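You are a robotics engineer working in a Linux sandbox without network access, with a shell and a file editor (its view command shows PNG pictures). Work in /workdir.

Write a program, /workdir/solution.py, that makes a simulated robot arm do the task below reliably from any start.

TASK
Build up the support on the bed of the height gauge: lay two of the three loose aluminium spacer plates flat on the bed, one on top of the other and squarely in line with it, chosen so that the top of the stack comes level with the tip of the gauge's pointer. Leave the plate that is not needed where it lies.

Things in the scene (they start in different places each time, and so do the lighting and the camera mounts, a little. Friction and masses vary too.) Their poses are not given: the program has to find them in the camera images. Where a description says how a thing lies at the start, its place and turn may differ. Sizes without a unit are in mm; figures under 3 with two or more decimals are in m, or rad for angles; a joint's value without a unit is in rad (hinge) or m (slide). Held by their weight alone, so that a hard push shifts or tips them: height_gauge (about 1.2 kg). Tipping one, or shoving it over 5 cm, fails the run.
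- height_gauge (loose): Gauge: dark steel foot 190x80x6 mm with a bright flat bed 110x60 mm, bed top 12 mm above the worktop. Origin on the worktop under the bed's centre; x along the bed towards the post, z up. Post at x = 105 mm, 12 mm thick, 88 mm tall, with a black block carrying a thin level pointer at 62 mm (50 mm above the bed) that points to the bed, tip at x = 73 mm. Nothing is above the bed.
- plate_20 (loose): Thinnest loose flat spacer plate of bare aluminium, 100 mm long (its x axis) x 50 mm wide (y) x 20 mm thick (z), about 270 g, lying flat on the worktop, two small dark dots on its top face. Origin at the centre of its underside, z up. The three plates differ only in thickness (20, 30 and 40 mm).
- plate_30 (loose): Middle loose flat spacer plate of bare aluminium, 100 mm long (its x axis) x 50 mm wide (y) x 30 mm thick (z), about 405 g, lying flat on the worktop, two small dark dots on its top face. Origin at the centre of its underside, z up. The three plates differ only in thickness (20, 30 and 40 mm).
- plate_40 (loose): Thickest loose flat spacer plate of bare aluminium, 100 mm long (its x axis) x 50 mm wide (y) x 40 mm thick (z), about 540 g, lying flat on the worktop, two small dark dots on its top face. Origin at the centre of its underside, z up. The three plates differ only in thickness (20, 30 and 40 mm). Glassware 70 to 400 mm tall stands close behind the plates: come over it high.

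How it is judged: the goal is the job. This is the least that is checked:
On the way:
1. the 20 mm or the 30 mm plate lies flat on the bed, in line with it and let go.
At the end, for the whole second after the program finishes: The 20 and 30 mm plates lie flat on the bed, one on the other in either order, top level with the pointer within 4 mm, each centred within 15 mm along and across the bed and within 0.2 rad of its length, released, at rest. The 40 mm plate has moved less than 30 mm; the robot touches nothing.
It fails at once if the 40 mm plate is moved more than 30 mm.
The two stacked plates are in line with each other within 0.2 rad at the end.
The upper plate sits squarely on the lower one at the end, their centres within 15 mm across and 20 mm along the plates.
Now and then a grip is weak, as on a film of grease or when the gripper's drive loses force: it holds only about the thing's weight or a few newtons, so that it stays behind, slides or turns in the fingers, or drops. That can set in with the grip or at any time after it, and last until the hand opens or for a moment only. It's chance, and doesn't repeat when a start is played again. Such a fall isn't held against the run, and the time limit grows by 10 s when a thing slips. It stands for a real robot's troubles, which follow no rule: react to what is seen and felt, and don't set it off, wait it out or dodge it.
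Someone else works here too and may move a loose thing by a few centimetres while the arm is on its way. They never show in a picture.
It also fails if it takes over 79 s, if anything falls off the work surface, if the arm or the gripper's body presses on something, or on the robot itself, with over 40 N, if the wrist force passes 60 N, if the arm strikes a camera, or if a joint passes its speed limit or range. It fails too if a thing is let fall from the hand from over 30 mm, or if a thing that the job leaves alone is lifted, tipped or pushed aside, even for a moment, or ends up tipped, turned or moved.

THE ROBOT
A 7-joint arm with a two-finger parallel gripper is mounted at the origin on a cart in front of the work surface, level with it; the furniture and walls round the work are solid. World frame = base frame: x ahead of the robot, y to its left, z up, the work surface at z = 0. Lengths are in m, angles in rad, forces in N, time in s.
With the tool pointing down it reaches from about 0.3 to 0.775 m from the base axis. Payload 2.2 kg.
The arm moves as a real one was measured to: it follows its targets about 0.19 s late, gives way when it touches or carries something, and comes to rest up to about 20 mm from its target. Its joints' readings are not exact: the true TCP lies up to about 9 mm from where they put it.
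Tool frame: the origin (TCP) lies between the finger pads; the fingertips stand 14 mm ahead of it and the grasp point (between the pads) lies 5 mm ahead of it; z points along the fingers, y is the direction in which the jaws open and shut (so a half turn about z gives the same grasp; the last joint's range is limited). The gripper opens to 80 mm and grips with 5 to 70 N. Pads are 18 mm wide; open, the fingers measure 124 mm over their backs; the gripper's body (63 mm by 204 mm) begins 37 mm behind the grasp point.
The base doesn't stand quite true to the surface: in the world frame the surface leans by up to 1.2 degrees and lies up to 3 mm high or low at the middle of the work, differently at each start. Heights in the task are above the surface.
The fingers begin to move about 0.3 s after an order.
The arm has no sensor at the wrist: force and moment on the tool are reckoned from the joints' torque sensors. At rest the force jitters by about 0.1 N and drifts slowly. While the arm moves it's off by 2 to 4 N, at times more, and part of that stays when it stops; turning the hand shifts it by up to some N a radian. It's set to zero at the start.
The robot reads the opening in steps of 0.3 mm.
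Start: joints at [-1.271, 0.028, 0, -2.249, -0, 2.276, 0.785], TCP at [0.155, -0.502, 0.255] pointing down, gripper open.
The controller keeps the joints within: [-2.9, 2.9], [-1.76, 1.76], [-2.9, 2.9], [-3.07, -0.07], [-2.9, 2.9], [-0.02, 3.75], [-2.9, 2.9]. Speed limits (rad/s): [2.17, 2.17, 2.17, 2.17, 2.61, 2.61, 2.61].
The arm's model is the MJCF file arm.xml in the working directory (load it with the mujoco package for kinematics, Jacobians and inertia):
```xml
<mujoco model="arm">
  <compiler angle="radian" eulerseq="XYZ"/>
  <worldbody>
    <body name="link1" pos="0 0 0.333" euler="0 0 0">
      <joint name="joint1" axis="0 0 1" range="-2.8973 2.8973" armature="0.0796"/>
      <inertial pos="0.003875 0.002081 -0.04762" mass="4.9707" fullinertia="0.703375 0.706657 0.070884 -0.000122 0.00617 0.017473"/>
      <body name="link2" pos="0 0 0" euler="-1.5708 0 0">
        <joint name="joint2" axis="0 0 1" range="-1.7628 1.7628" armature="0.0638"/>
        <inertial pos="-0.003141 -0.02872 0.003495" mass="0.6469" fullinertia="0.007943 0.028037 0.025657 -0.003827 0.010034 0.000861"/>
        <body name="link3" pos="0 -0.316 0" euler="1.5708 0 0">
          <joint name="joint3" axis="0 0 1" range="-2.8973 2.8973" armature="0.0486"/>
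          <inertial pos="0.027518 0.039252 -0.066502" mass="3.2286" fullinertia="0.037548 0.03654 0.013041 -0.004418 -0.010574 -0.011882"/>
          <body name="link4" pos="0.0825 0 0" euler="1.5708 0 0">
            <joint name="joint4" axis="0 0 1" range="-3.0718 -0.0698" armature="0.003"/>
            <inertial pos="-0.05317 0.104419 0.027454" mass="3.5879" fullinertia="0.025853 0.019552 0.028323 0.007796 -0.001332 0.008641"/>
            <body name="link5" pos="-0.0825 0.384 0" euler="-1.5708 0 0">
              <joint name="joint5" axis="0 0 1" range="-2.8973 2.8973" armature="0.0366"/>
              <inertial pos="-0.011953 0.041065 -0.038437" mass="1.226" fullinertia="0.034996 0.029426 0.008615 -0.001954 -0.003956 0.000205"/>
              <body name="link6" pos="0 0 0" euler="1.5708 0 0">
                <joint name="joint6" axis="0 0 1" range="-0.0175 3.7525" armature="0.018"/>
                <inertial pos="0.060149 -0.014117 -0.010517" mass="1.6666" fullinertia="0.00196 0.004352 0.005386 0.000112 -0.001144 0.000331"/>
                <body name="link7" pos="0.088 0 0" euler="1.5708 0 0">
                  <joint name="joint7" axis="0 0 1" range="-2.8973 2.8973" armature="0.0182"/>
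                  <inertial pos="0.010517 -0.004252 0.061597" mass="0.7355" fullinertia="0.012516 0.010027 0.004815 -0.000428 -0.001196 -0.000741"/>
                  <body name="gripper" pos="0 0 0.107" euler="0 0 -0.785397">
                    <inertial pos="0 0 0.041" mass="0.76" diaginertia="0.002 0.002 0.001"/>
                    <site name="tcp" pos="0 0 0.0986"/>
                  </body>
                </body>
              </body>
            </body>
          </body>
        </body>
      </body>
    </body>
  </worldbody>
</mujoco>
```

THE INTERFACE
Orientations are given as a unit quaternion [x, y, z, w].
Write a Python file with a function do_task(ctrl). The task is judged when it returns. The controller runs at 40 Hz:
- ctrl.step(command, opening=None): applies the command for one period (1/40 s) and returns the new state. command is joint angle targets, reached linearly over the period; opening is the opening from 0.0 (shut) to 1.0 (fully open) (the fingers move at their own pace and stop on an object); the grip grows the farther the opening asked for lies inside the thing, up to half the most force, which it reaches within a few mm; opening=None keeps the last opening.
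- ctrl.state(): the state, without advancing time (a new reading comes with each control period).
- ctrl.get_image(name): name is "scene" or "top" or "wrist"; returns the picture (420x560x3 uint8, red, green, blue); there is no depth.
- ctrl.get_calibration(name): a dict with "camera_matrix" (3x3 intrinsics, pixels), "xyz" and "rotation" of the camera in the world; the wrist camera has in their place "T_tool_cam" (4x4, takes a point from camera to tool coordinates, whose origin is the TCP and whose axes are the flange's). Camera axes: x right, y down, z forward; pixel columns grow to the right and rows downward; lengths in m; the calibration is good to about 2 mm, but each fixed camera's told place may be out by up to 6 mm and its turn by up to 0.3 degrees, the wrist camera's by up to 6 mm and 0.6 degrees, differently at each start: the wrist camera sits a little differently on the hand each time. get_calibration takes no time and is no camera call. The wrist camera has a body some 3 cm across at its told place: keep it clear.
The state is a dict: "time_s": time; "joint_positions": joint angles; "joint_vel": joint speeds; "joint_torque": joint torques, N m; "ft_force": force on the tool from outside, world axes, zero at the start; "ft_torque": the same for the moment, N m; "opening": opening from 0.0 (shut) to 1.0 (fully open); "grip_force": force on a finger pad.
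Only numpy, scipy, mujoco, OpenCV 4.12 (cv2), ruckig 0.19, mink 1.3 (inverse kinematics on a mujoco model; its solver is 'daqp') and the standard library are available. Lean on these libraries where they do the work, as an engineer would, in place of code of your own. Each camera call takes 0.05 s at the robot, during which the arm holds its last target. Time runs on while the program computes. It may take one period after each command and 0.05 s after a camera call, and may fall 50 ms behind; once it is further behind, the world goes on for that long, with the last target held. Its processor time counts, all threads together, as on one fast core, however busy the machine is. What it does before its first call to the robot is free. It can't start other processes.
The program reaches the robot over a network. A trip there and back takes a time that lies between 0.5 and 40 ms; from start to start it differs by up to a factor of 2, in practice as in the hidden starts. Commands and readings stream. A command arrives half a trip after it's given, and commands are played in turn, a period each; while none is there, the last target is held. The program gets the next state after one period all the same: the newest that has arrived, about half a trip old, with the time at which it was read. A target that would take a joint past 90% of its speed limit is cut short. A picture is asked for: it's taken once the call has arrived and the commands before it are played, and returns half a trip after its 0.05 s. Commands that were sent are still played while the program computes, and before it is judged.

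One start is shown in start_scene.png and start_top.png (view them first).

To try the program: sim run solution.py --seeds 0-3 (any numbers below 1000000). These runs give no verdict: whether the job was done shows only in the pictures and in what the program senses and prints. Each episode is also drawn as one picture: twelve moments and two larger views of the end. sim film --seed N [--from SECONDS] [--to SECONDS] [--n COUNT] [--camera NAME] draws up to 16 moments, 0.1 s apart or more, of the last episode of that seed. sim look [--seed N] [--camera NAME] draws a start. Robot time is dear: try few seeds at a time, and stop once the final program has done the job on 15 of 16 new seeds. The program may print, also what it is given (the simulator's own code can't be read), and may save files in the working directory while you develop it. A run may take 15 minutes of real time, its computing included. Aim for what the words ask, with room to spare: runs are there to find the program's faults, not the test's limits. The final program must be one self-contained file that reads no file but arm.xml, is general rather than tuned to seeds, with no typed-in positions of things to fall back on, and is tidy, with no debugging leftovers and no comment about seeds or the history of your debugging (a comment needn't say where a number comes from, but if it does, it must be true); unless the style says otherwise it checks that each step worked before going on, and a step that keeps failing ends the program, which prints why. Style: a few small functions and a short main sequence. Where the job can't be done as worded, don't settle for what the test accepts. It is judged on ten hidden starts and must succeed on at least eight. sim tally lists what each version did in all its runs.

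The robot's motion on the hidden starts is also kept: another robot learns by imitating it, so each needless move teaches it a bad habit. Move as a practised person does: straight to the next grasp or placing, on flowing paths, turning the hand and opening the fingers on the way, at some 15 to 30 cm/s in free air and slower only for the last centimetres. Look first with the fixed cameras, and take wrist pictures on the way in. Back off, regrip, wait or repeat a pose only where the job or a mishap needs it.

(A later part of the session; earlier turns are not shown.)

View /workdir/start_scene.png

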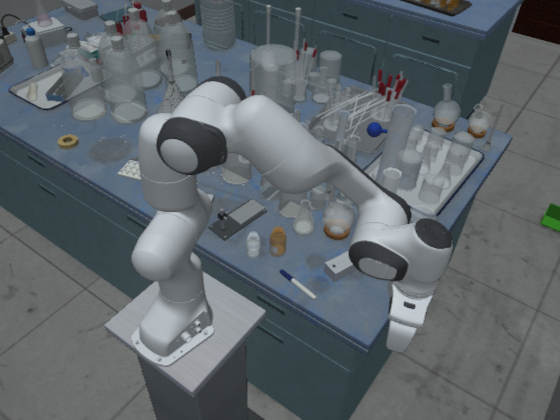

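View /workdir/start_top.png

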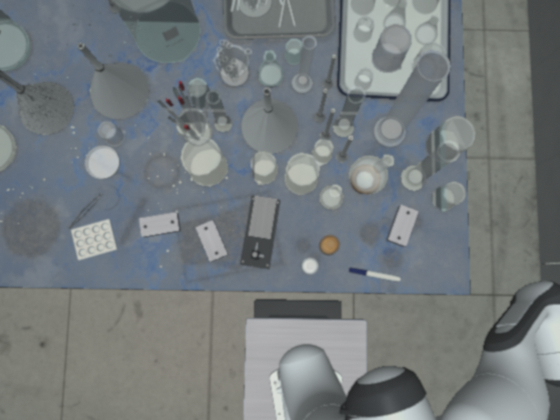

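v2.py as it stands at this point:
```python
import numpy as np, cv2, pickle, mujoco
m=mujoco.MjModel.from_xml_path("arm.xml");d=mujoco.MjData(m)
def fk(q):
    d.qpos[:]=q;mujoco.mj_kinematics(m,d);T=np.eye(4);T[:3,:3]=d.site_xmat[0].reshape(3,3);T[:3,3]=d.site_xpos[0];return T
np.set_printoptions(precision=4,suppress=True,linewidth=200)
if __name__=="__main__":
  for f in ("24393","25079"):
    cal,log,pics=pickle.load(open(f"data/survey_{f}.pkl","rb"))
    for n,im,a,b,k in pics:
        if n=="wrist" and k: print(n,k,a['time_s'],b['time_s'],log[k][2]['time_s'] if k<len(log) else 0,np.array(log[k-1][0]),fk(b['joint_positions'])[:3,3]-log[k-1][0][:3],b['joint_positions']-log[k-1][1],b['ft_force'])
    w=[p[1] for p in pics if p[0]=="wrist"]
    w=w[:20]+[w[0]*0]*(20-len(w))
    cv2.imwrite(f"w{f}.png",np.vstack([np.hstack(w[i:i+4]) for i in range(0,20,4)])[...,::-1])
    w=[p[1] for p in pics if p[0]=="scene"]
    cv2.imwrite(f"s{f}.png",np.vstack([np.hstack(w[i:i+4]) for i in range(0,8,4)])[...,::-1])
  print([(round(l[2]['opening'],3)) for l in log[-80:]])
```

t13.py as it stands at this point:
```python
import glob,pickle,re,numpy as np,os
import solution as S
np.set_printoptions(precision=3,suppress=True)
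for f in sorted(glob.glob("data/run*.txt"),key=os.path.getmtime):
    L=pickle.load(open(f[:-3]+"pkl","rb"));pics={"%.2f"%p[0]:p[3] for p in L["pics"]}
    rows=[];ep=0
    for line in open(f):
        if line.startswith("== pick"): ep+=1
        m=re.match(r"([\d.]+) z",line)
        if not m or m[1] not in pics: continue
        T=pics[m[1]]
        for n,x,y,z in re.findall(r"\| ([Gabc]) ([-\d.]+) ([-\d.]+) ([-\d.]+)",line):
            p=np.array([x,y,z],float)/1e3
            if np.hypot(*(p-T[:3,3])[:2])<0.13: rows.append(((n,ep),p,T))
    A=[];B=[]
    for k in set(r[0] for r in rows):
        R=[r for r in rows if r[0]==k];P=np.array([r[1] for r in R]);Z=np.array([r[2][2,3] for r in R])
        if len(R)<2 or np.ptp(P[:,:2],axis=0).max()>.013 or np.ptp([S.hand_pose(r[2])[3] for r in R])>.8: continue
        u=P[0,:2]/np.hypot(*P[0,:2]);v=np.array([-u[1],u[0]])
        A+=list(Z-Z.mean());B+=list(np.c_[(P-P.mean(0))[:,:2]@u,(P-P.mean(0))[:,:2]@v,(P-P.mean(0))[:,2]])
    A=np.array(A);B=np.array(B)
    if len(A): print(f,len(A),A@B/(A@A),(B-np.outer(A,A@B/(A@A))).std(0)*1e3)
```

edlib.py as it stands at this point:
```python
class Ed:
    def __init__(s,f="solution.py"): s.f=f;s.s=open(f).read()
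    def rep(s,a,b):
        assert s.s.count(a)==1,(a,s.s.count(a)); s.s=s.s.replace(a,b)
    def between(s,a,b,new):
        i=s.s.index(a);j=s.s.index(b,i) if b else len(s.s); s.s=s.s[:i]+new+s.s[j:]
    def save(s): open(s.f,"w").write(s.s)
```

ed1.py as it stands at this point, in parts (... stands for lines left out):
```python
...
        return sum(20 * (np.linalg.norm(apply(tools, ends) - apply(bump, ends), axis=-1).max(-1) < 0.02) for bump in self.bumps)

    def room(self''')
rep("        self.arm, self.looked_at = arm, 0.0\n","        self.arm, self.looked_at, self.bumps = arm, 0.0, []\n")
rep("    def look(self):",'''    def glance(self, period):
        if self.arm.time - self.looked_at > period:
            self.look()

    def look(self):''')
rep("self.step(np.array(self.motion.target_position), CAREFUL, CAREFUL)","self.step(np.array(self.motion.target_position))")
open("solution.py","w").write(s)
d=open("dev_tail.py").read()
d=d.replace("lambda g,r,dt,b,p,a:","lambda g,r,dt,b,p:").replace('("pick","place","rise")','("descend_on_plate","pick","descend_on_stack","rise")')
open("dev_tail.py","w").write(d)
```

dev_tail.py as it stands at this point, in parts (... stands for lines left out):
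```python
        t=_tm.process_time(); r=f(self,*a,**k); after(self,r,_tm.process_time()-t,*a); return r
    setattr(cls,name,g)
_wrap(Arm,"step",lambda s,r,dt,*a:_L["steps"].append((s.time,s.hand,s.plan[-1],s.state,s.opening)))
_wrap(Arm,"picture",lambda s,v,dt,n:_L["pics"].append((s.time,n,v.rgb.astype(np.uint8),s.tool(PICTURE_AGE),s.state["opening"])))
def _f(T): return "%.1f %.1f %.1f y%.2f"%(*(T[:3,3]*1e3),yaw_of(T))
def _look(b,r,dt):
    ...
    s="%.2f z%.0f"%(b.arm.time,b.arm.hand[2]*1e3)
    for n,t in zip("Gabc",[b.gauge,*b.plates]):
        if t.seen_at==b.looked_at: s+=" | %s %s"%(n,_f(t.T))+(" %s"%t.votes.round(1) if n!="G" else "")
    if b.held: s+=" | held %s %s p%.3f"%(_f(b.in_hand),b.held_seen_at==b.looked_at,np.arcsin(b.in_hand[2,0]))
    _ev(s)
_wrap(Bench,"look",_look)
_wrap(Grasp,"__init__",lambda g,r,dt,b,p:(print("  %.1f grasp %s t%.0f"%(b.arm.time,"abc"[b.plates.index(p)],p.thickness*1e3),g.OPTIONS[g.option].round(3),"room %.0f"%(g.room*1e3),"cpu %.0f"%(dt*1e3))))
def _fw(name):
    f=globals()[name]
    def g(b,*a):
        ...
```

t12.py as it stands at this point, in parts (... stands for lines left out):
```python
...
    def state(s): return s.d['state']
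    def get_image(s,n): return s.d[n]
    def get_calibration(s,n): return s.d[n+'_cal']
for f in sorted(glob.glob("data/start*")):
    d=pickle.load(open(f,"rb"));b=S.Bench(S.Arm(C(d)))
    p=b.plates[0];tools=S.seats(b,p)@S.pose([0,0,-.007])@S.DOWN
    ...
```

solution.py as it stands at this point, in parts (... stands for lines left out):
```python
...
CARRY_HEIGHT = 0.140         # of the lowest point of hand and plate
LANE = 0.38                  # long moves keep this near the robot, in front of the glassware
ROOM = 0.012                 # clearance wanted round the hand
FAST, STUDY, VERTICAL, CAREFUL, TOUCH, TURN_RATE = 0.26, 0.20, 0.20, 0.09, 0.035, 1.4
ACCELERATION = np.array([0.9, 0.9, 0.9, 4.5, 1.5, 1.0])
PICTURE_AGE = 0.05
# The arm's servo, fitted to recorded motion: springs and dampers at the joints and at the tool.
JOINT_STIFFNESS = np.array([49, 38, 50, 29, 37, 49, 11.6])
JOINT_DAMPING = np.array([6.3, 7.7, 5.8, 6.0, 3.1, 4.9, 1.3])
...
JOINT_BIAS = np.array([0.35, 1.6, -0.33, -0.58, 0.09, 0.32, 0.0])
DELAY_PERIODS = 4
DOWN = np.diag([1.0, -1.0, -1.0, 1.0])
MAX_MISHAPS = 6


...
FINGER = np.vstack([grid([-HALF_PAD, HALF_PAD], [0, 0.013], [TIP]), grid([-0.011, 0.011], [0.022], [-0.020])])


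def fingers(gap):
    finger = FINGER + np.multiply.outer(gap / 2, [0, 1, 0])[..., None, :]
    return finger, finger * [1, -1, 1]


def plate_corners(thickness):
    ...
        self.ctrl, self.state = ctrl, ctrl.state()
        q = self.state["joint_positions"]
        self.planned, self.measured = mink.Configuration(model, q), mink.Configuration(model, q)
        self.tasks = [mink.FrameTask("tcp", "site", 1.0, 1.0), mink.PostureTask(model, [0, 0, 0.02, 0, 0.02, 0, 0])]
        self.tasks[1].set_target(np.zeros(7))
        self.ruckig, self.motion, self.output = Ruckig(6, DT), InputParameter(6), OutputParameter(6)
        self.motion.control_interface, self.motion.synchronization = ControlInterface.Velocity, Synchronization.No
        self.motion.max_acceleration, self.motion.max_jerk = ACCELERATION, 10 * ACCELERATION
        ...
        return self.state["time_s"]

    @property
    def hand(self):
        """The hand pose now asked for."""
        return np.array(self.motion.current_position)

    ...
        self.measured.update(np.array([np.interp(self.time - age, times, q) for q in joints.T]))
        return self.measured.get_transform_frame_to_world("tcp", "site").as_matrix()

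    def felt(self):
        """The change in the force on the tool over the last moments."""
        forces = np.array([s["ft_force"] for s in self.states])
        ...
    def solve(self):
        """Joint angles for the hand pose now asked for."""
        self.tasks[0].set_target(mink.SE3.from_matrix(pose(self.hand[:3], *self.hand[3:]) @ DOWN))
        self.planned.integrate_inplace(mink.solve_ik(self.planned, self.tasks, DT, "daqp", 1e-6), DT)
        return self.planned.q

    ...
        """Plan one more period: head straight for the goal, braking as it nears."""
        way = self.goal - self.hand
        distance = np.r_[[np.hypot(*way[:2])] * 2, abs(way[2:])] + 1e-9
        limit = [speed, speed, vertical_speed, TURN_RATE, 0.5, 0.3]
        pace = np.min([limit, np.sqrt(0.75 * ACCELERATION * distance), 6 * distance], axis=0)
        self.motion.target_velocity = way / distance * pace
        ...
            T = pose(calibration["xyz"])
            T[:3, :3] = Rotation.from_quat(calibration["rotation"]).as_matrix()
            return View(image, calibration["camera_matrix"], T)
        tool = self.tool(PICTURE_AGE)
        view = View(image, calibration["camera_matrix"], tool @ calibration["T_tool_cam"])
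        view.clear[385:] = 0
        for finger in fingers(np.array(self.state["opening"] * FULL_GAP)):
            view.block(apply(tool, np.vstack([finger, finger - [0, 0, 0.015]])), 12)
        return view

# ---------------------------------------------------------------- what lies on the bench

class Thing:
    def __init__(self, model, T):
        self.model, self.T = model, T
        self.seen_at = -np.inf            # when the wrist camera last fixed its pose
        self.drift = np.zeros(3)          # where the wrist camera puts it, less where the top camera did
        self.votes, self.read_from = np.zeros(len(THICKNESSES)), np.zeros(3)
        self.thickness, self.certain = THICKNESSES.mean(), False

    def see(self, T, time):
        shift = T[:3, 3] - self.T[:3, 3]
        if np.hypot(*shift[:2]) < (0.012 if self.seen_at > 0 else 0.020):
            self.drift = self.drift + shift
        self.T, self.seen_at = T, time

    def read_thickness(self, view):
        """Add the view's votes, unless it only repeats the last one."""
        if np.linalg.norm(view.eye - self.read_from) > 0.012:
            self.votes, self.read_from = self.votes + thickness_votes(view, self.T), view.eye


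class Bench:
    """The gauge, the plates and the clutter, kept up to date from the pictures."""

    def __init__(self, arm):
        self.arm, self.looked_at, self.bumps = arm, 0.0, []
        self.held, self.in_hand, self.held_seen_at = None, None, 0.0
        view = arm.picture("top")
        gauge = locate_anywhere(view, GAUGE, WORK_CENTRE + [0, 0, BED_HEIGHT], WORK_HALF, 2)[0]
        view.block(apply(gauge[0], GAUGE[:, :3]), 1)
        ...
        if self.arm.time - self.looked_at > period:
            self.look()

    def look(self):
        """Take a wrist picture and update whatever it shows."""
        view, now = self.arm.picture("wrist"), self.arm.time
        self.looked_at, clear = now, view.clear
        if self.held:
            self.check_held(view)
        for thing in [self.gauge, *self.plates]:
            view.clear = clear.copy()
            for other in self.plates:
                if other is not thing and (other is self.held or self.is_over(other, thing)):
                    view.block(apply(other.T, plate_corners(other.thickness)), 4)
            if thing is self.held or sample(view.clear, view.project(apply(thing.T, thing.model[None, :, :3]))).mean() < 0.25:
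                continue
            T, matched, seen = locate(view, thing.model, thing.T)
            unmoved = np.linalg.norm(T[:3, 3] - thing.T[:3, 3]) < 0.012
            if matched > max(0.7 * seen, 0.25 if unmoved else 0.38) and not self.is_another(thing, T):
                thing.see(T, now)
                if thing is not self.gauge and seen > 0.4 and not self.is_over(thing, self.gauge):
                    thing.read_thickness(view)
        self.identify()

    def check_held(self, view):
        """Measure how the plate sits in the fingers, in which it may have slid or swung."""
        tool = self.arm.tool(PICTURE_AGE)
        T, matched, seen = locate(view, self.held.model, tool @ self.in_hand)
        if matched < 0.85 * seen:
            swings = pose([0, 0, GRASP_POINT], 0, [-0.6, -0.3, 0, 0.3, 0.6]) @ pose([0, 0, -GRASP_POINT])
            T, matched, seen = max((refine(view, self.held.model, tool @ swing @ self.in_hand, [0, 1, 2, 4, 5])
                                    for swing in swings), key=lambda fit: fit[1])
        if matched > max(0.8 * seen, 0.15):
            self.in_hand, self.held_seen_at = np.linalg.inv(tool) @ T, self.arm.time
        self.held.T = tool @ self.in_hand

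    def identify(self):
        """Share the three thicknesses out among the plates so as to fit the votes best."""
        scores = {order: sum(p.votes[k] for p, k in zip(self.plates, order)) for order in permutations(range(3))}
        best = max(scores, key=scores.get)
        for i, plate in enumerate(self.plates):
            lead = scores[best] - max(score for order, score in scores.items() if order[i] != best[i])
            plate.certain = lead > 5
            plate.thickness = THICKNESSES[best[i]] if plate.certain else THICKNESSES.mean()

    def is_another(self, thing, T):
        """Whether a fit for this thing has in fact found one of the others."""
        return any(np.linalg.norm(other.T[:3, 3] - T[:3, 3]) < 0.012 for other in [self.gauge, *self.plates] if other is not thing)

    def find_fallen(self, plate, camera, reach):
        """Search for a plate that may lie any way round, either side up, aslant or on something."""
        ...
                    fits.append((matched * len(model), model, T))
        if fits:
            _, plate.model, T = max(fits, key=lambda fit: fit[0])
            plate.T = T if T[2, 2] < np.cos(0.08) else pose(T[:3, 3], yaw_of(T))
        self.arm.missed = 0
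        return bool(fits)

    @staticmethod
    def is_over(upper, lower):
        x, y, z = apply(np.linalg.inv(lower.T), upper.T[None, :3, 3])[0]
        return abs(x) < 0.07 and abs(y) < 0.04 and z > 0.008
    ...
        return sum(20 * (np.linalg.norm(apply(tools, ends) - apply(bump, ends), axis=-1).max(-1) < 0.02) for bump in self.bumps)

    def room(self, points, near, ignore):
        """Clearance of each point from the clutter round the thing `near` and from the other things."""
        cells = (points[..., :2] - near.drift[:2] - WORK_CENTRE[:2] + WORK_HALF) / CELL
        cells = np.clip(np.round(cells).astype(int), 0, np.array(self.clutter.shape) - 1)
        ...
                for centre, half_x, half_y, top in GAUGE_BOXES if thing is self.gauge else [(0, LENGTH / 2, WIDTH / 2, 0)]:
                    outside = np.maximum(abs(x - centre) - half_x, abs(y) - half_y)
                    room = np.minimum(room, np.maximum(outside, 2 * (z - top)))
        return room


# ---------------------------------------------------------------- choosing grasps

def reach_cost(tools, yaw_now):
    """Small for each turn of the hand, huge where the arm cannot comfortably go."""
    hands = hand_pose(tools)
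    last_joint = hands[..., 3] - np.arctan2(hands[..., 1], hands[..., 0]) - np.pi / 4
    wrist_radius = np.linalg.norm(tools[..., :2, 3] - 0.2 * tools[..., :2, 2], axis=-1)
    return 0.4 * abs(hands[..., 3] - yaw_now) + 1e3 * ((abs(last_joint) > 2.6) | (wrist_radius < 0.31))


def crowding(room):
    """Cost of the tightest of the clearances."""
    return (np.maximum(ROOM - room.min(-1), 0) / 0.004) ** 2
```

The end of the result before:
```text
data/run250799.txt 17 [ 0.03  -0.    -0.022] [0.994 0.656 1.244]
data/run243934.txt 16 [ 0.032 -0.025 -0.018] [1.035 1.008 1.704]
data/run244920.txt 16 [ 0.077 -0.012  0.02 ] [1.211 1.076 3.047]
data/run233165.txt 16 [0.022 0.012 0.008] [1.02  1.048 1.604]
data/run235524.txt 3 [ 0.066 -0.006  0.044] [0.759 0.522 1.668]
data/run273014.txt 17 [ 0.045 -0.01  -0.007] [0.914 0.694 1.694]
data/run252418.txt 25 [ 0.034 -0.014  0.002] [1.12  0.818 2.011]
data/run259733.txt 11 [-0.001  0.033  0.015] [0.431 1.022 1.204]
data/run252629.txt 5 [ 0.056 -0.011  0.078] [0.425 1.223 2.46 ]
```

```bash
cd /workdir && cat > t13.py <<'E'
import glob,pickle,re,numpy as np,os
import solution as S
from v2 import fk
np.set_printoptions(precision=3,suppress=True)
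AA=[];BB=[]
for f in sorted(glob.glob("data/run*.txt"),key=os.path.getmtime):
    L=pickle.load(open(f[:-3]+"pkl","rb"));pics={"%.2f"%p[0]:p for p in L["pics"]}
    ts=np.array([s[0] for s in L["steps"]]);Q=np.array([s[3]["joint_positions"] for s in L["steps"]])
    at=lambda t:fk(np.array([np.interp(t,ts,q) for q in Q.T]))
    rows=[];ep=0
    for line in open(f):
        if line.startswith("== desc") and "stack" in line: ep+=1
        m=re.match(r"([\d.]+) z",line)
        if not m or m[1] not in pics: continue
        t,T=pics[m[1]][0],pics[m[1]][3];Ta,Tb=at(t-.09),at(t-.01)
        for n,x,y,z in re.findall(r"\| ([Gabc]) ([-\d.]+) ([-\d.]+) ([-\d.]+)",line):
            p=np.array([x,y,z],float)/1e3;l=S.apply(np.linalg.inv(T),p[None])
            v=(S.apply(Tb,l)-S.apply(Ta,l))[0]/.08
            u=np.append(T[:2,3]/np.hypot(*T[:2,3]),0);w=np.cross([0,0,1],u);d=p-T[:3,3]
            cols=[v,np.cross(w,d),u*("held" in line),np.cross(w,d)*("held" in line),np.cross(u,d),d]
            per=[T[:3,k] for k in range(3)]+[np.cross(T[:3,k],d) for k in range(3)]
            rows.append(((n,ep if n!="G" else 0),p,np.array(cols).T,np.array(per).T))
    A=[];B=[];C=[]
    for k in set(r[0] for r in rows):
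        R=[r for r in rows if r[0]==k];P=np.array([r[1] for r in R]);Z=np.array([r[2] for r in R]);Y=np.array([r[3] for r in R])
        if len(R)<2 or np.ptp(P[:,:2],axis=0).max()>.016: continue
        W=np.array([1,1,.4])
        A+=list(((Z-Z.mean(0))*W[:,None]).reshape(-1,Z.shape[2]));B+=list(((P-P.mean(0))*W).ravel());C+=list(((Y-Y.mean(0))*W[:,None]).reshape(-1,6))
    A=np.array(A);B=np.array(B);C=np.array(C)
    M=np.c_[A,C];lam=np.diag(.001/np.array([.03,.05,.01,.05,.03,.03,.004,.004,.004,.006,.006,.006]))
    x=np.linalg.solve(M.T@M+lam@lam,M.T@B);print(f,len(B)//3,x[:6],"%.2f %.2f"%(B.std()*1e3,(B-M@x).std()*1e3))
E
python t13.py
```

```text
data/run250799.txt 21 [ 0.007 -0.023 -0.002 -0.015 -0.005  0.003] 1.16 0.56
data/run243934.txt 36 [ 0.002 -0.018 -0.002 -0.012  0.001 -0.004] 1.14 0.67
data/run244920.txt 21 [ 0.014 -0.029 -0.002 -0.016  0.    -0.014] 2.01 0.89
data/run233165.txt 37 [ 0.    -0.034  0.     0.003  0.01   0.003] 1.57 0.69
data/run235524.txt 31 [ 0.008 -0.024  0.001  0.003  0.003 -0.007] 1.72 0.72
data/run273014.txt 25 [ 0.008 -0.019  0.    -0.004 -0.004  0.007] 1.40 0.93
data/run252418.txt 28 [ 0.001 -0.019 -0.    -0.003  0.     0.003] 1.76 0.45
data/run259733.txt 44 [ 0.01  -0.016 -0.    -0.008 -0.003 -0.005] 2.10 0.69
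data/run252629.txt 76 [ 0.009 -0.044 -0.004  0.039  0.003  0.006] 2.64 0.95
```

```bash
cd /workdir && cp solution.py sol_v10.py && cat > ed8.py <<'E'
from edlib import Ed
e=Ed()
e.between("FAST, STUDY,","# The arm's servo",'''FAST, STUDY, VERTICAL, CAREFUL, TOUCH = 0.26, 0.20, 0.20, 0.08, 0.03
TURN_RATES = np.array([1.4, 0.6, 0.6])
ACCELERATION = np.array([0.9, 0.9, 0.9, 4.5, 1.8, 1.8])
PICTURE_AGE = 0.057          # of a wrist picture, against the reading that follows it
SAG = 0.022                  # the hand droops by this angle more than the joints tell
WRIST = 0.2056               # moments are read about a point this far behind the TCP
''')
e.rep("MAX_MISHAPS = 6","MAX_TRIES = 8")
e.rep('''def fingers(gap):
    finger = FINGER + np.multiply.outer(gap / 2, [0, 1, 0])[..., None, :]
''','''def fingers(gap):
    """Points on each of the two fingers, for the given gap(s) between the pads."""
    finger = FINGER + np.multiply.outer(gap / 2, [0, 1, 0])[..., None, :]
''')
e.rep("fingers(np.array(self.state[\"opening\"] * FULL_GAP))","fingers(self.gap)")
# arm
e.rep('''        self.tasks = [mink.FrameTask("tcp", "site", 1.0, 1.0), mink.PostureTask(model, [0, 0, 0.02, 0, 0.02, 0, 0])]
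        self.tasks[1].set_target(np.zeros(7))
''','''        elbow_up = mink.PostureTask(model, [0, 0, 0.02, 0, 0, 0, 0], gain=0.05)
        elbow_up.set_target(np.zeros(7))
        self.tasks = [mink.FrameTask("tcp", "site", 1.0, 1.0), elbow_up]
''')
e.rep('"daqp", 1e-6)','"daqp", 4e-4)')
e.between("    def felt(self):","    def solve",'''    def tool_at_picture(self):
        """The tool transform when the last picture was taken, sag included."""
        T = self.tool(PICTURE_AGE)
        sideways = np.cross([0, 0, 1], T[:3, 3])
        T[:3, :3] = Rotation.from_rotvec(SAG * sideways / np.linalg.norm(sideways)).as_matrix() @ T[:3, :3]
        return T

    def felt(self, reading="ft_force"):
        """The change in the force (or moment) on the tool over the last moments."""
        values = np.array([s[reading] for s in self.states])
        return values[-2:].mean(0) - values[:6].mean(0)

    def holding(self):
        return self.gap > WIDTH - 0.005

''')
e.rep('''    @property
    def hand(self):''','''    @property
    def gap(self):
        return self.state["opening"] * FULL_GAP

    @property
    def hand(self):''')
e.rep("vertical_speed, TURN_RATE, 0.5, 0.3]","vertical_speed, *TURN_RATES]")
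e.rep('''        tool = self.tool(PICTURE_AGE)
        view = View''','''        tool = self.tool_at_picture()
        view = View''')
# things
e.between("class Thing:","    def read_thickness",'''class Thing:
    """The gauge or a plate, with what is known of it."""

    def __init__(self, model, T):
        self.model, self.T = model, T
        self.seen_at = -np.inf            # when the wrist camera last fixed its pose
        self.mapped = T[:3, 3]            # its place among the clutter, as the top camera has it
        self.drift = np.zeros(3)          # where the wrist camera puts it, less that place
        self.votes, self.read_from = np.zeros(len(THICKNESSES)), np.zeros(3)
        self.thickness, self.certain = THICKNESSES.mean(), False

    def see(self, T, time):
        """Take a new pose; a small change is put down to the cameras, a jump to a real move."""
        shift = T[:3, 3] - self.T[:3, 3]
        if self.seen_at > 0 and np.hypot(*shift[:2]) > 0.012:
            self.mapped = self.mapped + shift
        if np.hypot(*(T[:3, 3] - self.mapped)[:2]) < 0.018:
            self.drift = T[:3, 3] - self.mapped
        self.T, self.seen_at = T, time

''')
e.rep('''        self.arm, self.looked_at, self.bumps = arm, 0.0, []
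        self.held, self.in_hand, self.held_seen_at = None, None, 0.0
''','''        self.arm, self.looked_at = arm, 0.0
        self.held, self.in_hand = None, None
''')
e.between("    def look(self):","    def identify",'''    def look(self):
        """Take a wrist picture and update whatever it shows."""
        view, self.looked_at = self.arm.picture("wrist"), self.arm.time
        clear, before = view.clear, {thing: thing.T for thing in self.stack}
        if self.held:
            self.check_held(view)
        for thing in [self.gauge, *self.plates]:
            view.clear = clear.copy()
            for other in self.plates:
                if other is not thing and (other is self.held or other.is_over(thing)):
                    view.block(apply(other.T, plate_corners(other.thickness)), 4)
            if thing is not self.held:
                self.follow(view, thing)
        # Hidden parts of the stack keep their places relative to a part that shows.
        shown = [thing for thing in self.stack if thing.seen_at == self.looked_at]
        for thing in self.stack:
            if shown and thing not in shown:
                thing.T = shown[0].T @ np.linalg.inv(before[shown[0]]) @ thing.T
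        self.identify()
        if not self.held:
            self.check_stack()

    def follow(self, view, thing):
        """Update a thing's pose and thickness votes, if enough of it shows."""
        if sample(view.clear, view.project(apply(thing.T, thing.model[None, :, :3]))).mean() < 0.25:
            return
        T, matched, seen = locate(view, thing.model, thing.T)
        unmoved = np.linalg.norm(T[:3, 3] - thing.T[:3, 3]) < 0.012
        if matched > max(0.7 * seen, 0.25 if unmoved else 0.38) and not self.is_another(thing, T):
            thing.see(T, self.looked_at)
            if thing is not self.gauge and seen > 0.4 and not thing.is_over(self.gauge):
                thing.read_thickness(view)

    def check_held(self, view):
        """Measure how the plate sits in the fingers, in which it may have slid or swung."""
        tool = self.arm.tool_at_picture()
        T, matched, seen = locate(view, self.held.model, tool @ self.in_hand)
        if matched < 0.85 * seen:
            swings = pose([0, 0, GRASP_POINT], 0, np.arange(-4, 5) * 0.2) @ pose([0, 0, -GRASP_POINT])
            T, matched, seen = max((refine(view, self.held.model, tool @ swing @ self.in_hand, [0, 1, 2, 4, 5])
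                                    for swing in swings), key=lambda fit: fit[1])
        if matched > max(0.8 * seen, 0.15):
            self.in_hand = np.linalg.inv(tool) @ T
        self.held.T = tool @ self.in_hand

''')
e.rep('''            self.votes, self.read_from = self.votes + thickness_votes(view, self.T), view.eye
''','''            self.votes, self.read_from = self.votes + thickness_votes(view, self.T), view.eye

    def is_over(self, lower):
        x, y, z = apply(np.linalg.inv(lower.T), self.T[None, :3, 3])[0]
        return abs(x) < 0.07 and abs(y) < 0.04 and z > 0.008

    def is_square_on(self, lower, allowed):
        T = np.linalg.inv(lower.T) @ self.T
        return abs(T[:2, 3]).max() < allowed and abs(wrap(yaw_of(T), np.pi)) < 0.12 and T[2, 2] > np.cos(0.08)
''')
e.between("    @staticmethod\n    def is_over","    def room(",'''    def on_gauge(self):
        """The plates over the gauge's bed, lowest first."""
        return sorted((p for p in self.plates if p.is_over(self.gauge)), key=lambda p: p.T[2, 3])

    def check_stack(self):
        """Work out which plates lie squarely on the bed and on each other."""
        stack = [self.gauge]
        for plate in self.on_gauge():
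            allowed = 0.012 if plate in self.stack else 0.008
            if not (plate.seen_at > plate.let_go_at and plate.is_square_on(stack[-1], allowed)
                    and plate.is_square_on(self.gauge, 0.012)
                    and abs(plate.T[2, 3] - stack[-1].T[2, 3] - plate.thickness) < 0.012):
                break
            stack.append(plate)
        self.stack = stack

    def next_plate(self):
        """A plate lying badly on the gauge, or else the nearest that may be needed."""
        loose = [p for p in self.plates if p not in self.stack and not np.isclose(p.thickness, SPARE)]
        askew = [p for p in self.on_gauge() if p in loose]
        if len(askew) > 1:
            raise GiveUp("the lower plate has been knocked askew under the upper one")
        return min(askew or loose, key=lambda p: np.linalg.norm(p.T[:2, 3] - self.arm.hand[:2]))

    def note_bump(self, near):
        """If it was the hand's body that touched something by the thing `near`, map that spot as clutter."""
        tool = self.arm.tool()
        levers = (BODY + [0, 0, WRIST]) @ tool[:3, :3].T
        point = BODY[np.linalg.norm(np.cross(levers, self.arm.felt()) - self.arm.felt("ft_torque"), axis=1).argmin()]
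        if abs(point[1]) > 0.06:
            spot = apply(tool, point[None])[0] - near.drift - WORK_CENTRE
            cells = np.moveaxis(np.indices(self.clutter.shape), 0, -1) * CELL - WORK_HALF
            self.clutter = np.minimum(self.clutter, np.linalg.norm(cells - spot[:2], axis=-1) - 0.015)

''')
e.rep('''        self.mapped = T[:3, 3] ''','''        self.let_go_at = -np.inf          # when it last left the fingers
        self.mapped = T[:3, 3] ''')
e.between("def reach_cost",None,'''def reach_cost(tools):
    """Huge where the arm cannot comfortably go."""
    last_joint = hand_pose(tools)[..., 3] - np.arctan2(tools[..., 1, 3], tools[..., 0, 3]) - np.pi / 4
    radius = np.linalg.norm(tools[..., :2, 3] - WRIST * tools[..., :2, 2], axis=-1)
    return 1e3 * ((abs(last_joint) > 2.6) | (radius < 0.31) | (radius > 0.775))


def turn_cost(tools, yaw_before):
    return 0.4 * abs(hand_pose(tools)[..., 3] - yaw_before)


def crowding(room):
    return (np.maximum(ROOM - room, 0) / 0.004) ** 2


def seat(bench, plate):
    """The plate's pose on top of the stack, halfway between that and the bed's line."""
    top = np.linalg.inv(bench.gauge.T) @ bench.stack[-1].T
    return bench.gauge.T @ pose(top[:3, 3] * [0.5, 0.5, 1] + [0, 0, plate.thickness], wrap(yaw_of(top), np.pi) / 2)


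def set_down_poses(bench, plate, in_hand):
    """Tool poses at which the plate touches its seat, for each of SET_DOWNS."""
    swing = np.arcsin(in_hand[..., 2, 0])
    flip, roll = SET_DOWNS.T
    # A plate that has swung farther in the fingers than the hand can lean goes down end first.
    tilted = pose(0, flip, (np.clip(swing, -0.5, 0.5) - swing)[..., None], roll) @ pose([0, 0, plate.thickness])
    tilted[..., 2, 3] -= plate.thickness + apply(tilted, plate_corners(plate.thickness))[..., 2].min(-1)
    return seat(bench, plate) @ tilted @ np.linalg.inv(in_hand)[..., None, :, :]


def set_down_costs(bench, plate, tools):
    """Cost of each of those tool poses, and the room it leaves round the hand."""
    room = bench.room(apply(tools, BODY), bench.gauge, plate)
    return (SET_DOWNS[:, 1] / 0.07) ** 2 + crowding(room) + reach_cost(tools), room


def grip_poses(thickness, along, lean, skew):
    """Tool poses in the plate's frame, with the fingertips well down its sides."""
    grips = pose(0, 0, lean) @ pose([0, 0, GRASP_POINT], skew) @ DOWN
    grips[:, :3, 3] = np.outer(along, [1, 0, 0]) - GRASP_POINT * grips[:, :3, 2]
    lowest = apply(grips, np.vstack(fingers(FULL_GAP)))[..., 2].min(1)
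    grips[:, 2, 3] -= lowest + min(thickness - 0.006, 0.021)
    return grips


def onward_cost(bench, plate, yaws):
    """For each of GRASPS, the cost of its best set-down, once the jaws have squared the plate."""
    holds, hold = np.unique(GRASPS[:, 1:3], axis=0, return_inverse=True)
    tools = set_down_poses(bench, plate, np.linalg.inv(grip_poses(plate.thickness, *holds.T, 0.0)))
    turns = 0.4 * abs(hand_pose(tools)[hold, :, 3] - yaws[:, None])
    return (set_down_costs(bench, plate, tools)[0][hold] + turns).min(1)


class Grasp:
    """The plainest of GRASPS that leaves the hand room, at the plate and at the gauge."""

    def __init__(self, bench, plate):
        self.plate, self.planned_for, self.thickness = plate, plate.T, plate.thickness
        flip, along, lean, skew, aside = GRASPS.T
        span = WIDTH / np.cos(skew) + 2 * HALF_PAD * np.tan(abs(skew)) + 2 * abs(aside)
        gaps = np.minimum(span + 0.022, FULL_GAP)
        grips = grip_poses(plate.thickness, along, lean, skew)
        on_plate = pose(0, flip) @ grips @ pose(np.outer(aside, [0, 1, 0]), 0 * aside)
        tools = plate.T @ on_plate
        cost = ((along / 0.015) ** 2 + (lean / 0.22) ** 2 + (skew / 0.14) ** 2 + abs(aside) / 0.010
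                + 1e3 * (span > FULL_GAP - 0.010) + reach_cost(tools) + turn_cost(tools, bench.arm.hand[3])
                + onward_cost(bench, plate, hand_pose(tools)[:, 3]))
        best, self.room = roomiest(bench, plate, tools, gaps, cost)
        self.on_plate, self.in_hand, self.gap = on_plate[best], np.linalg.inv(grips[best]), gaps[best]

    def suits(self, plate):
        change = np.linalg.inv(self.planned_for) @ plate.T
        return (plate is self.plate and plate.thickness == self.thickness
                and np.hypot(*change[:2, 3]) < 0.012 and abs(yaw_of(change)) < 0.1)


def roomiest(bench, plate, tools, gaps, cost):
    """Index and room of the grasp that costs least with its crowding; cheap ones are tried first."""
    room, total = np.zeros(len(cost)), np.full(len(cost), np.inf)
    for batch in np.array_split(np.argsort(cost), 12):
        if cost[batch[0]] < total.min():
            hand = np.concatenate([np.broadcast_to(BODY, (len(batch), *BODY.shape)), *fingers(gaps[batch])], 1)
            room[batch] = bench.room(apply(tools[batch], hand), plate, plate)
            total[batch] = cost[batch] + crowding(room[batch])
    return total.argmin(), room[total.argmin()]


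# ---------------------------------------------------------------- moving

def steer(arm, goal, cruise, room, speed=FAST):
    """One period of the flowing path to `goal`: up to the cruise height, across, and straight down.

    Returns whether the hand is in line over the goal.
    """
    now, via = arm.hand, goal.copy()
    height, away = now[2] - goal[2], np.linalg.norm(goal[:2] - now[:2])
    turning = (abs(goal[3:] - now[3:]) / TURN_RATES).max()
    lagging = np.linalg.norm(goal[:2] - arm.tool()[:2, 3]) - 0.005 if height > 0.028 else 0
    off_line = max(away - 0.004, 0.14 * (turning - 0.05), min(lagging, 0.001), 0)
    if off_line > 0.05:
        via[2] = np.clip(cruise + 0.4 * (away - 0.08), cruise, max(now[2], cruise))
        if now[2] < cruise - 0.025:
            via[3:] = now[3:]
    elif off_line > 0:
        via[2] = max(min(goal[2] + 0.032 + 1.5 * off_line, cruise), goal[2])
    if off_line > 0.05 and now[2] < cruise - 0.055:
        via[:2] = now[:2]
    elif away > 0.12:
        via[:2] = now[:2] + (goal[:2] - now[:2]) * 0.12 / away
        via[0] = min(via[0], np.interp(away, [0.12, 0.24], [max(goal[0], via[0]), LANE]))
    if turning > 0.15:                    # the turn is to be over before the hand gets there
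        speed = np.clip((away - 0.04) / turning, 0.05, speed)
    sinking = np.clip(3.5 * (height - 0.002), TOUCH, VERTICAL if room > 0.7 * ROOM or height > 0.12 else CAREFUL)
    arm.step(via, speed, VERTICAL if via[2] > now[2] else sinking)
    return off_line == 0


def travel(arm, goal):
    deadline = arm.time + 8
    while not steer(arm, goal, goal[2], ROOM) or abs(arm.hand[2] - goal[2]) > 0.003:
        if arm.time > deadline:
            raise GiveUp("the arm does not get where it is sent")


def study_pose(arm, plate, goal, aside):
    """Where to head while the plate's thickness is in doubt, so that a side face shows at a slant.

    The camera sees little ahead of the hand, so the hand is not yet turned to face the plate.
    If the way in has not been enough, the hand moves `aside`, towards the robot.
    """
    way = goal[:2] - arm.hand[:2]
    yaw = arm.goal[3] if aside or abs(wrap(np.arctan2(way[1], way[0]) - goal[3])) < 1.1 else goal[3]
    if aside:
        places = apply(pose(plate.T[:3, 3], yaw), np.array([[0.08, 0, 0], [-0.05, 0.12, 0], [-0.05, -0.12, 0]]))
        goal = places[np.argsort(places[:, 0])[(aside - 1) % 2]]
    return np.r_[goal[:2], CARRY_HEIGHT + TIP, yaw, 0, 0]


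def descend_on_plate(bench):
    """Go to the next plate, making sure of it on the way, and straddle it; returns the grasp."""
    arm, grasp, cruise, deadline = bench.arm, None, CARRY_HEIGHT + TIP, bench.arm.time + 16
    asides = dict.fromkeys(bench.plates, 0)
    while arm.time < deadline:
        plate = bench.target = bench.next_plate()
        if not (grasp and grasp.suits(plate)):
            grasp = Grasp(bench, plate)
            arm.opening = grasp.gap / FULL_GAP
        goal = hand_pose(plate.T @ grasp.on_plate)
        height = arm.hand[2] - goal[2]
        studying = not plate.certain and np.linalg.norm(goal[:2] - arm.hand[:2]) < 0.26
        if not plate.certain:
            goal = study_pose(arm, plate, goal, asides[plate])
            asides[plate] += np.linalg.norm(goal[:2] - arm.hand[:2]) < 0.015
        elif arm.time - plate.seen_at > 1.0 and height > 0.07:
            goal[2] = cruise
        lined_up = steer(arm, goal, cruise, grasp.room, STUDY if studying else FAST)
        if lined_up and height < 0.006:
            return grasp
        if np.linalg.norm(arm.felt()) > 7:
            bench.note_bump(plate)
            raise Mishap("the hand bumped into something on its way to a plate")
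        if height > 0.04 or not lined_up:
            bench.glance(0.15 if studying else 0.3)
    raise GiveUp("the wrist camera cannot make out the next plate")


def pick(bench):
    arm, grasp = bench.arm, descend_on_plate(bench)
    arm.opening = GRIP
    if not arm.wait(lambda: arm.state["grip_force"] > 20 and arm.holding(), 1.2):
        raise Mishap("the fingers did not get a firm grip")
    bench.held, bench.in_hand = grasp.plate, grasp.in_hand
    arm.load = PLATE_WEIGHT_PER_METRE * grasp.plate.thickness


def descend_on_stack(bench):
    """Carry the plate in hand to the stack and lower it until it is felt to touch."""
    arm, plate, deadline, choice = bench.arm, bench.held, bench.arm.time + 14, None
    while arm.time < deadline:
        tools = set_down_poses(bench, plate, bench.in_hand)
        if choice is None or arm.time == bench.looked_at:
            costs, rooms = set_down_costs(bench, plate, tools)
            choice = np.argmin(costs + turn_cost(tools, arm.hand[3]) - 4 * (np.arange(len(costs)) == choice))
        goal = hand_pose(tools[choice])
        height = arm.hand[2] - goal[2]
        cruise = CARRY_HEIGHT + goal[2] - bench.stack[-1].T[2, 3]
        if height < 0.008:
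            goal[2] -= 0.022
        lined_up = steer(arm, goal, cruise, rooms[choice])
        if not arm.holding():
            raise Mishap("the plate slipped from the fingers")
        if lined_up and height < 0.010 and (arm.felt()[2] > 4 or height < -0.015):
            return arm.halt()
        if np.linalg.norm(arm.felt()) > (20 if arm.goal[2] > arm.hand[2] + 0.03 else 11):
            bench.note_bump(bench.gauge)
            raise Mishap("the plate or the hand bumped into something on its way to the stack")
        if height > 0.035 or not lined_up:
            bench.glance(0.3)
    raise GiveUp("the plate did not reach the stack")


def let_go(bench, expected):
    """Open the fingers enough to free the plate, which should then lie at the `expected` pose."""
    arm, plate = bench.arm, bench.target
    gap = min(max(arm.gap, WIDTH) + 0.022, FULL_GAP)
    arm.opening, arm.load = gap / FULL_GAP, 0.0
    if not arm.wait(lambda: arm.gap > gap - 0.012, 1.5):
        raise GiveUp("the fingers do not open")
    plate.T, plate.let_go_at, bench.held = expected, arm.time, None


def rise_and_look(bench):
    """Draw the open hand straight up until it is clear and has seen where the plate lies."""
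    arm, plate, start, goal = bench.arm, bench.target, bench.arm.time, bench.arm.hand
    goal[2] = max(goal[2], CARRY_HEIGHT + TIP)
    bench.looked_at = start + 0.2
    while plate.seen_at < start or arm.hand[2] < goal[2] - 0.05:
        arm.step(goal)
        bench.glance(0.3)
        if arm.time > start + 1.6:
            return find_again(bench, plate)


def find_again(bench, plate):
    """Look for a plate that is not where it was expected: from high over it, then with the top camera."""
    arm = bench.arm
    travel(arm, np.r_[arm.hand[:2], 0.24, arm.hand[3], 0, 0])
    if not bench.find_fallen(plate, "wrist", 0.15):
        travel(arm, arm.home)
        if not bench.find_fallen(plate, "top", 0.3):
            raise GiveUp("a fallen plate is nowhere to be seen lying flat")


def place(bench):
    descend_on_stack(bench)
    let_go(bench, seat(bench, bench.held))
    rise_and_look(bench)
    if bench.target not in bench.stack:
        print("The plate does not lie squarely on the stack.")


def recover(bench):
    """Get the hand clear after a mishap and, unless the plate is still in hand, find it."""
    arm, plate = bench.arm, bench.target
    arm.halt()
    if bench.held and arm.holding():
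        return travel(arm, np.r_[arm.hand[:2], max(arm.hand[2], CARRY_HEIGHT) + 0.02, arm.hand[3:]])
    if bench.held:
        floor = bench.stack[-1].T[2, 3] if plate.is_over(bench.gauge) else bench.gauge.T[2, 3] - BED_HEIGHT
        let_go(bench, pose([*plate.T[:2, 3], floor + plate.thickness], yaw_of(plate.T)))
    elif arm.opening == GRIP:
        let_go(bench, plate.T)
    rise_and_look(bench)


def build_stack(bench):
    for _ in range(MAX_TRIES):
        try:
            if not bench.held:
                pick(bench)
            place(bench)
        except Mishap as mishap:
            print(f"At {bench.arm.time:.1f} s {mishap}.")
            recover(bench)
        if len(bench.stack) == 3:
            return
    raise GiveUp("too many tries went wrong")


def do_task(ctrl):
    arm = Arm(ctrl)
    try:
        build_stack(Bench(arm))
        print("Done: both plates lie squarely on the bed.")
    except GiveUp as reason:
        print(f"Stopping: {reason}.")
    arm.wait(lambda: abs(arm.goal - arm.hand).max() < 0.002, 1.0)
''')
e.rep('''choosing grasps

''','''choosing grasps

# Ways to grasp a plate across its width. To keep clear of clutter the hand may move along the plate,
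# lean, turn a little askew, or come down to one side so that the closing jaws draw the plate over.
GRASPS = np.array(list(product([0, np.pi], np.arange(-3, 4) * 0.01, np.arange(-2, 3) * 0.22,
                               np.arange(-5, 6) * 0.1, [-0.007, 0, 0.007])))
# Ways to set it down: either end first, and flat or, beside glassware, rolled onto one long edge.
SET_DOWNS = np.array(list(product([0, np.pi], np.arange(-4, 5) * 0.1)))


''')
e.rep("self.held, self.in_hand = None, None","self.target, self.held, self.in_hand = None, None, None")
e.rep('''"""Clearance of each point from the clutter round the thing `near` and from the other things."""''','''"""Least clearance of each set of points from the clutter round the thing `near` and from the other things."""''')
e.rep("        return room\n","        return room.min(-1)\n")
e.rep('''            plate.T = T if T[2, 2] < np.cos(0.08) else pose(T[:3, 3], yaw_of(T))
''','''            plate.see(T if T[2, 2] < np.cos(0.08) else pose(T[:3, 3], yaw_of(T)), self.arm.time)
            self.check_stack()
''')
e.save()
d=Ed("dev_tail.py")
d.rep('g.OPTIONS[g.option].round(3)','GRASPS[_L["best"]].round(3)')
d.rep('''def _fw(name):''','''_ro=roomiest
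def roomiest(*a):
    r=_ro(*a); _L["best"]=r[0]; return r
def _fw(name):''')
d.rep('b.held_seen_at==b.looked_at','""')
d.rep('"rise")','"rise_and_look","recover")')
d.rep('s.tool(PICTURE_AGE)','s.tool_at_picture()')
d.save()
E
python ed8.py && cat > t12.py <<'E'
import solution as S, numpy as np, pickle, glob, time, cv2,os
class C:
    def __init__(s,d): s.d=d
    def state(s): return s.d['state']
    def get_image(s,n): return s.d[n]
    def get_calibration(s,n): return s.d[n+'_cal']
st=pickle.load(open("data/start0.pkl","rb"))["state"]
for f in glob.glob("data/run*.pkl"):
    g=f.replace("run","start")
    if not os.path.exists(g) and f[8:14] not in("250799","243934"):
        L=pickle.load(open(f,"rb"));pickle.dump(dict(state=st,top=L["pics"][0][2],top_cal=L["cal"]["top"]),open(g,"wb"))
ro=S.roomiest;B=[0]
def r2(*a):
    r=ro(*a);B[0]=r[0];return r
S.roomiest=r2;out=[]
for f in sorted(glob.glob("data/start*")):
    d=pickle.load(open(f,"rb"));arm=S.Arm(C(d));b=S.Bench(arm);s=f[10:16];bad=0
    v=arm.picture("top");o=v.from_above(v.rgb,S.WORK_CENTRE+[0,0,.03],S.WORK_HALF,S.CELL/2.5).astype(np.uint8)
    px=lambda p:((p[...,:2]-S.WORK_CENTRE[:2]+S.WORK_HALF)/S.CELL*2.5)[...,::-1].round().astype(np.int32)
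    for c in cv2.findContours((b.clutter<0).astype(np.uint8),cv2.RETR_LIST,cv2.CHAIN_APPROX_NONE)[0]: cv2.polylines(o,[(c*2.5).astype(np.int32)],True,(255,0,0))
    for p in sorted(b.plates,key=lambda p:p.T[1,3]):
        t=time.process_time();g=S.Grasp(b,p);dt=time.process_time()-t;k=S.GRASPS[B[0]]
        tools=S.set_down_poses(b,p,np.linalg.inv(S.grip_poses(.03,k[1:2],k[2:3],0.)[0]));c,r=S.set_down_costs(b,p,tools);j=np.argmin(c+S.turn_cost(tools,S.hand_pose(p.T@g.on_plate)[3]))
        s+=" | %s r%.0f roll%.1f r%.0f %.0fms"%(k[1:].round(3),g.room*1e3,S.SET_DOWNS[j,1],r[j]*1e3,dt*1e3);bad|=(r[j]<.008) or S.SET_DOWNS[j,1]!=0
        P=S.apply(tools[j],S.BODY);cv2.polylines(o,[cv2.convexHull(px(P[:47]))],True,(0,255,0))
    print(s)
    if bad: out.append(o[::-1,::-1][:,:600])
out+=[out[0]*0]*(-len(out)%3)
cv2.imwrite("a.png",np.vstack([np.hstack(out[i:i+3]) for i in range(0,len(out),3)])[...,::-1])
E
OMP_NUM_THREADS=1 python t12.py
```

View /workdir/a.png

```text
Traceback (most recent call last):
  File "/workdir/t12.py", line 22, in <module>
    t=time.process_time();g=S.Grasp(b,p);dt=time.process_time()-t;k=S.GRASPS[B[0]]
                            ~~~~~~~^^^^^
  File "/workdir/solution.py", line 681, in __init__
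    + onward_cost(bench, plate, hand_pose(tools)[:, 3]))
      ~~~~~~~~~~~^^^^^^^^^^^^^^^^^^^^^^^^^^^^^^^^^^^^^^
  File "/workdir/solution.py", line 663, in onward_cost
    tools = set_down_poses(bench, plate, np.linalg.inv(grip_poses(plate.thickness, *holds.T, 0.0)))
  File "/workdir/solution.py", line 640, in set_down_poses
    tilted = pose(0, flip, (np.clip(swing, -0.5, 0.5) - swing)[..., None], roll) @ pose([0, 0, plate.thickness])
             ~~~~^^^^^^^^^^^^^^^^^^^^^^^^^^^^^^^^^^^^^^^^^^^^^^^^^^^^^^^^^^^^^^^
  File "/workdir/solution.py", line 67, in pose
    T[..., :3, :3] = Rotation.from_euler("ZYX", angles).as_matrix()
                     ~~~~~~~~~~~~~~~~~~~^^^^^^^^^^^^^^^
  File "scipy/spatial/transform/_rotation.pyx", line 1428, in scipy.spatial.transform._rotation.Rotation.from_euler
  File "scipy/spatial/transform/_rotation.pyx", line 541, in scipy.spatial.transform._rotation._format_angles
ValueError: Expected `angles` to be at most 2-dimensional with width equal to number of axes specified, got (35, 18, 3) for shape
```

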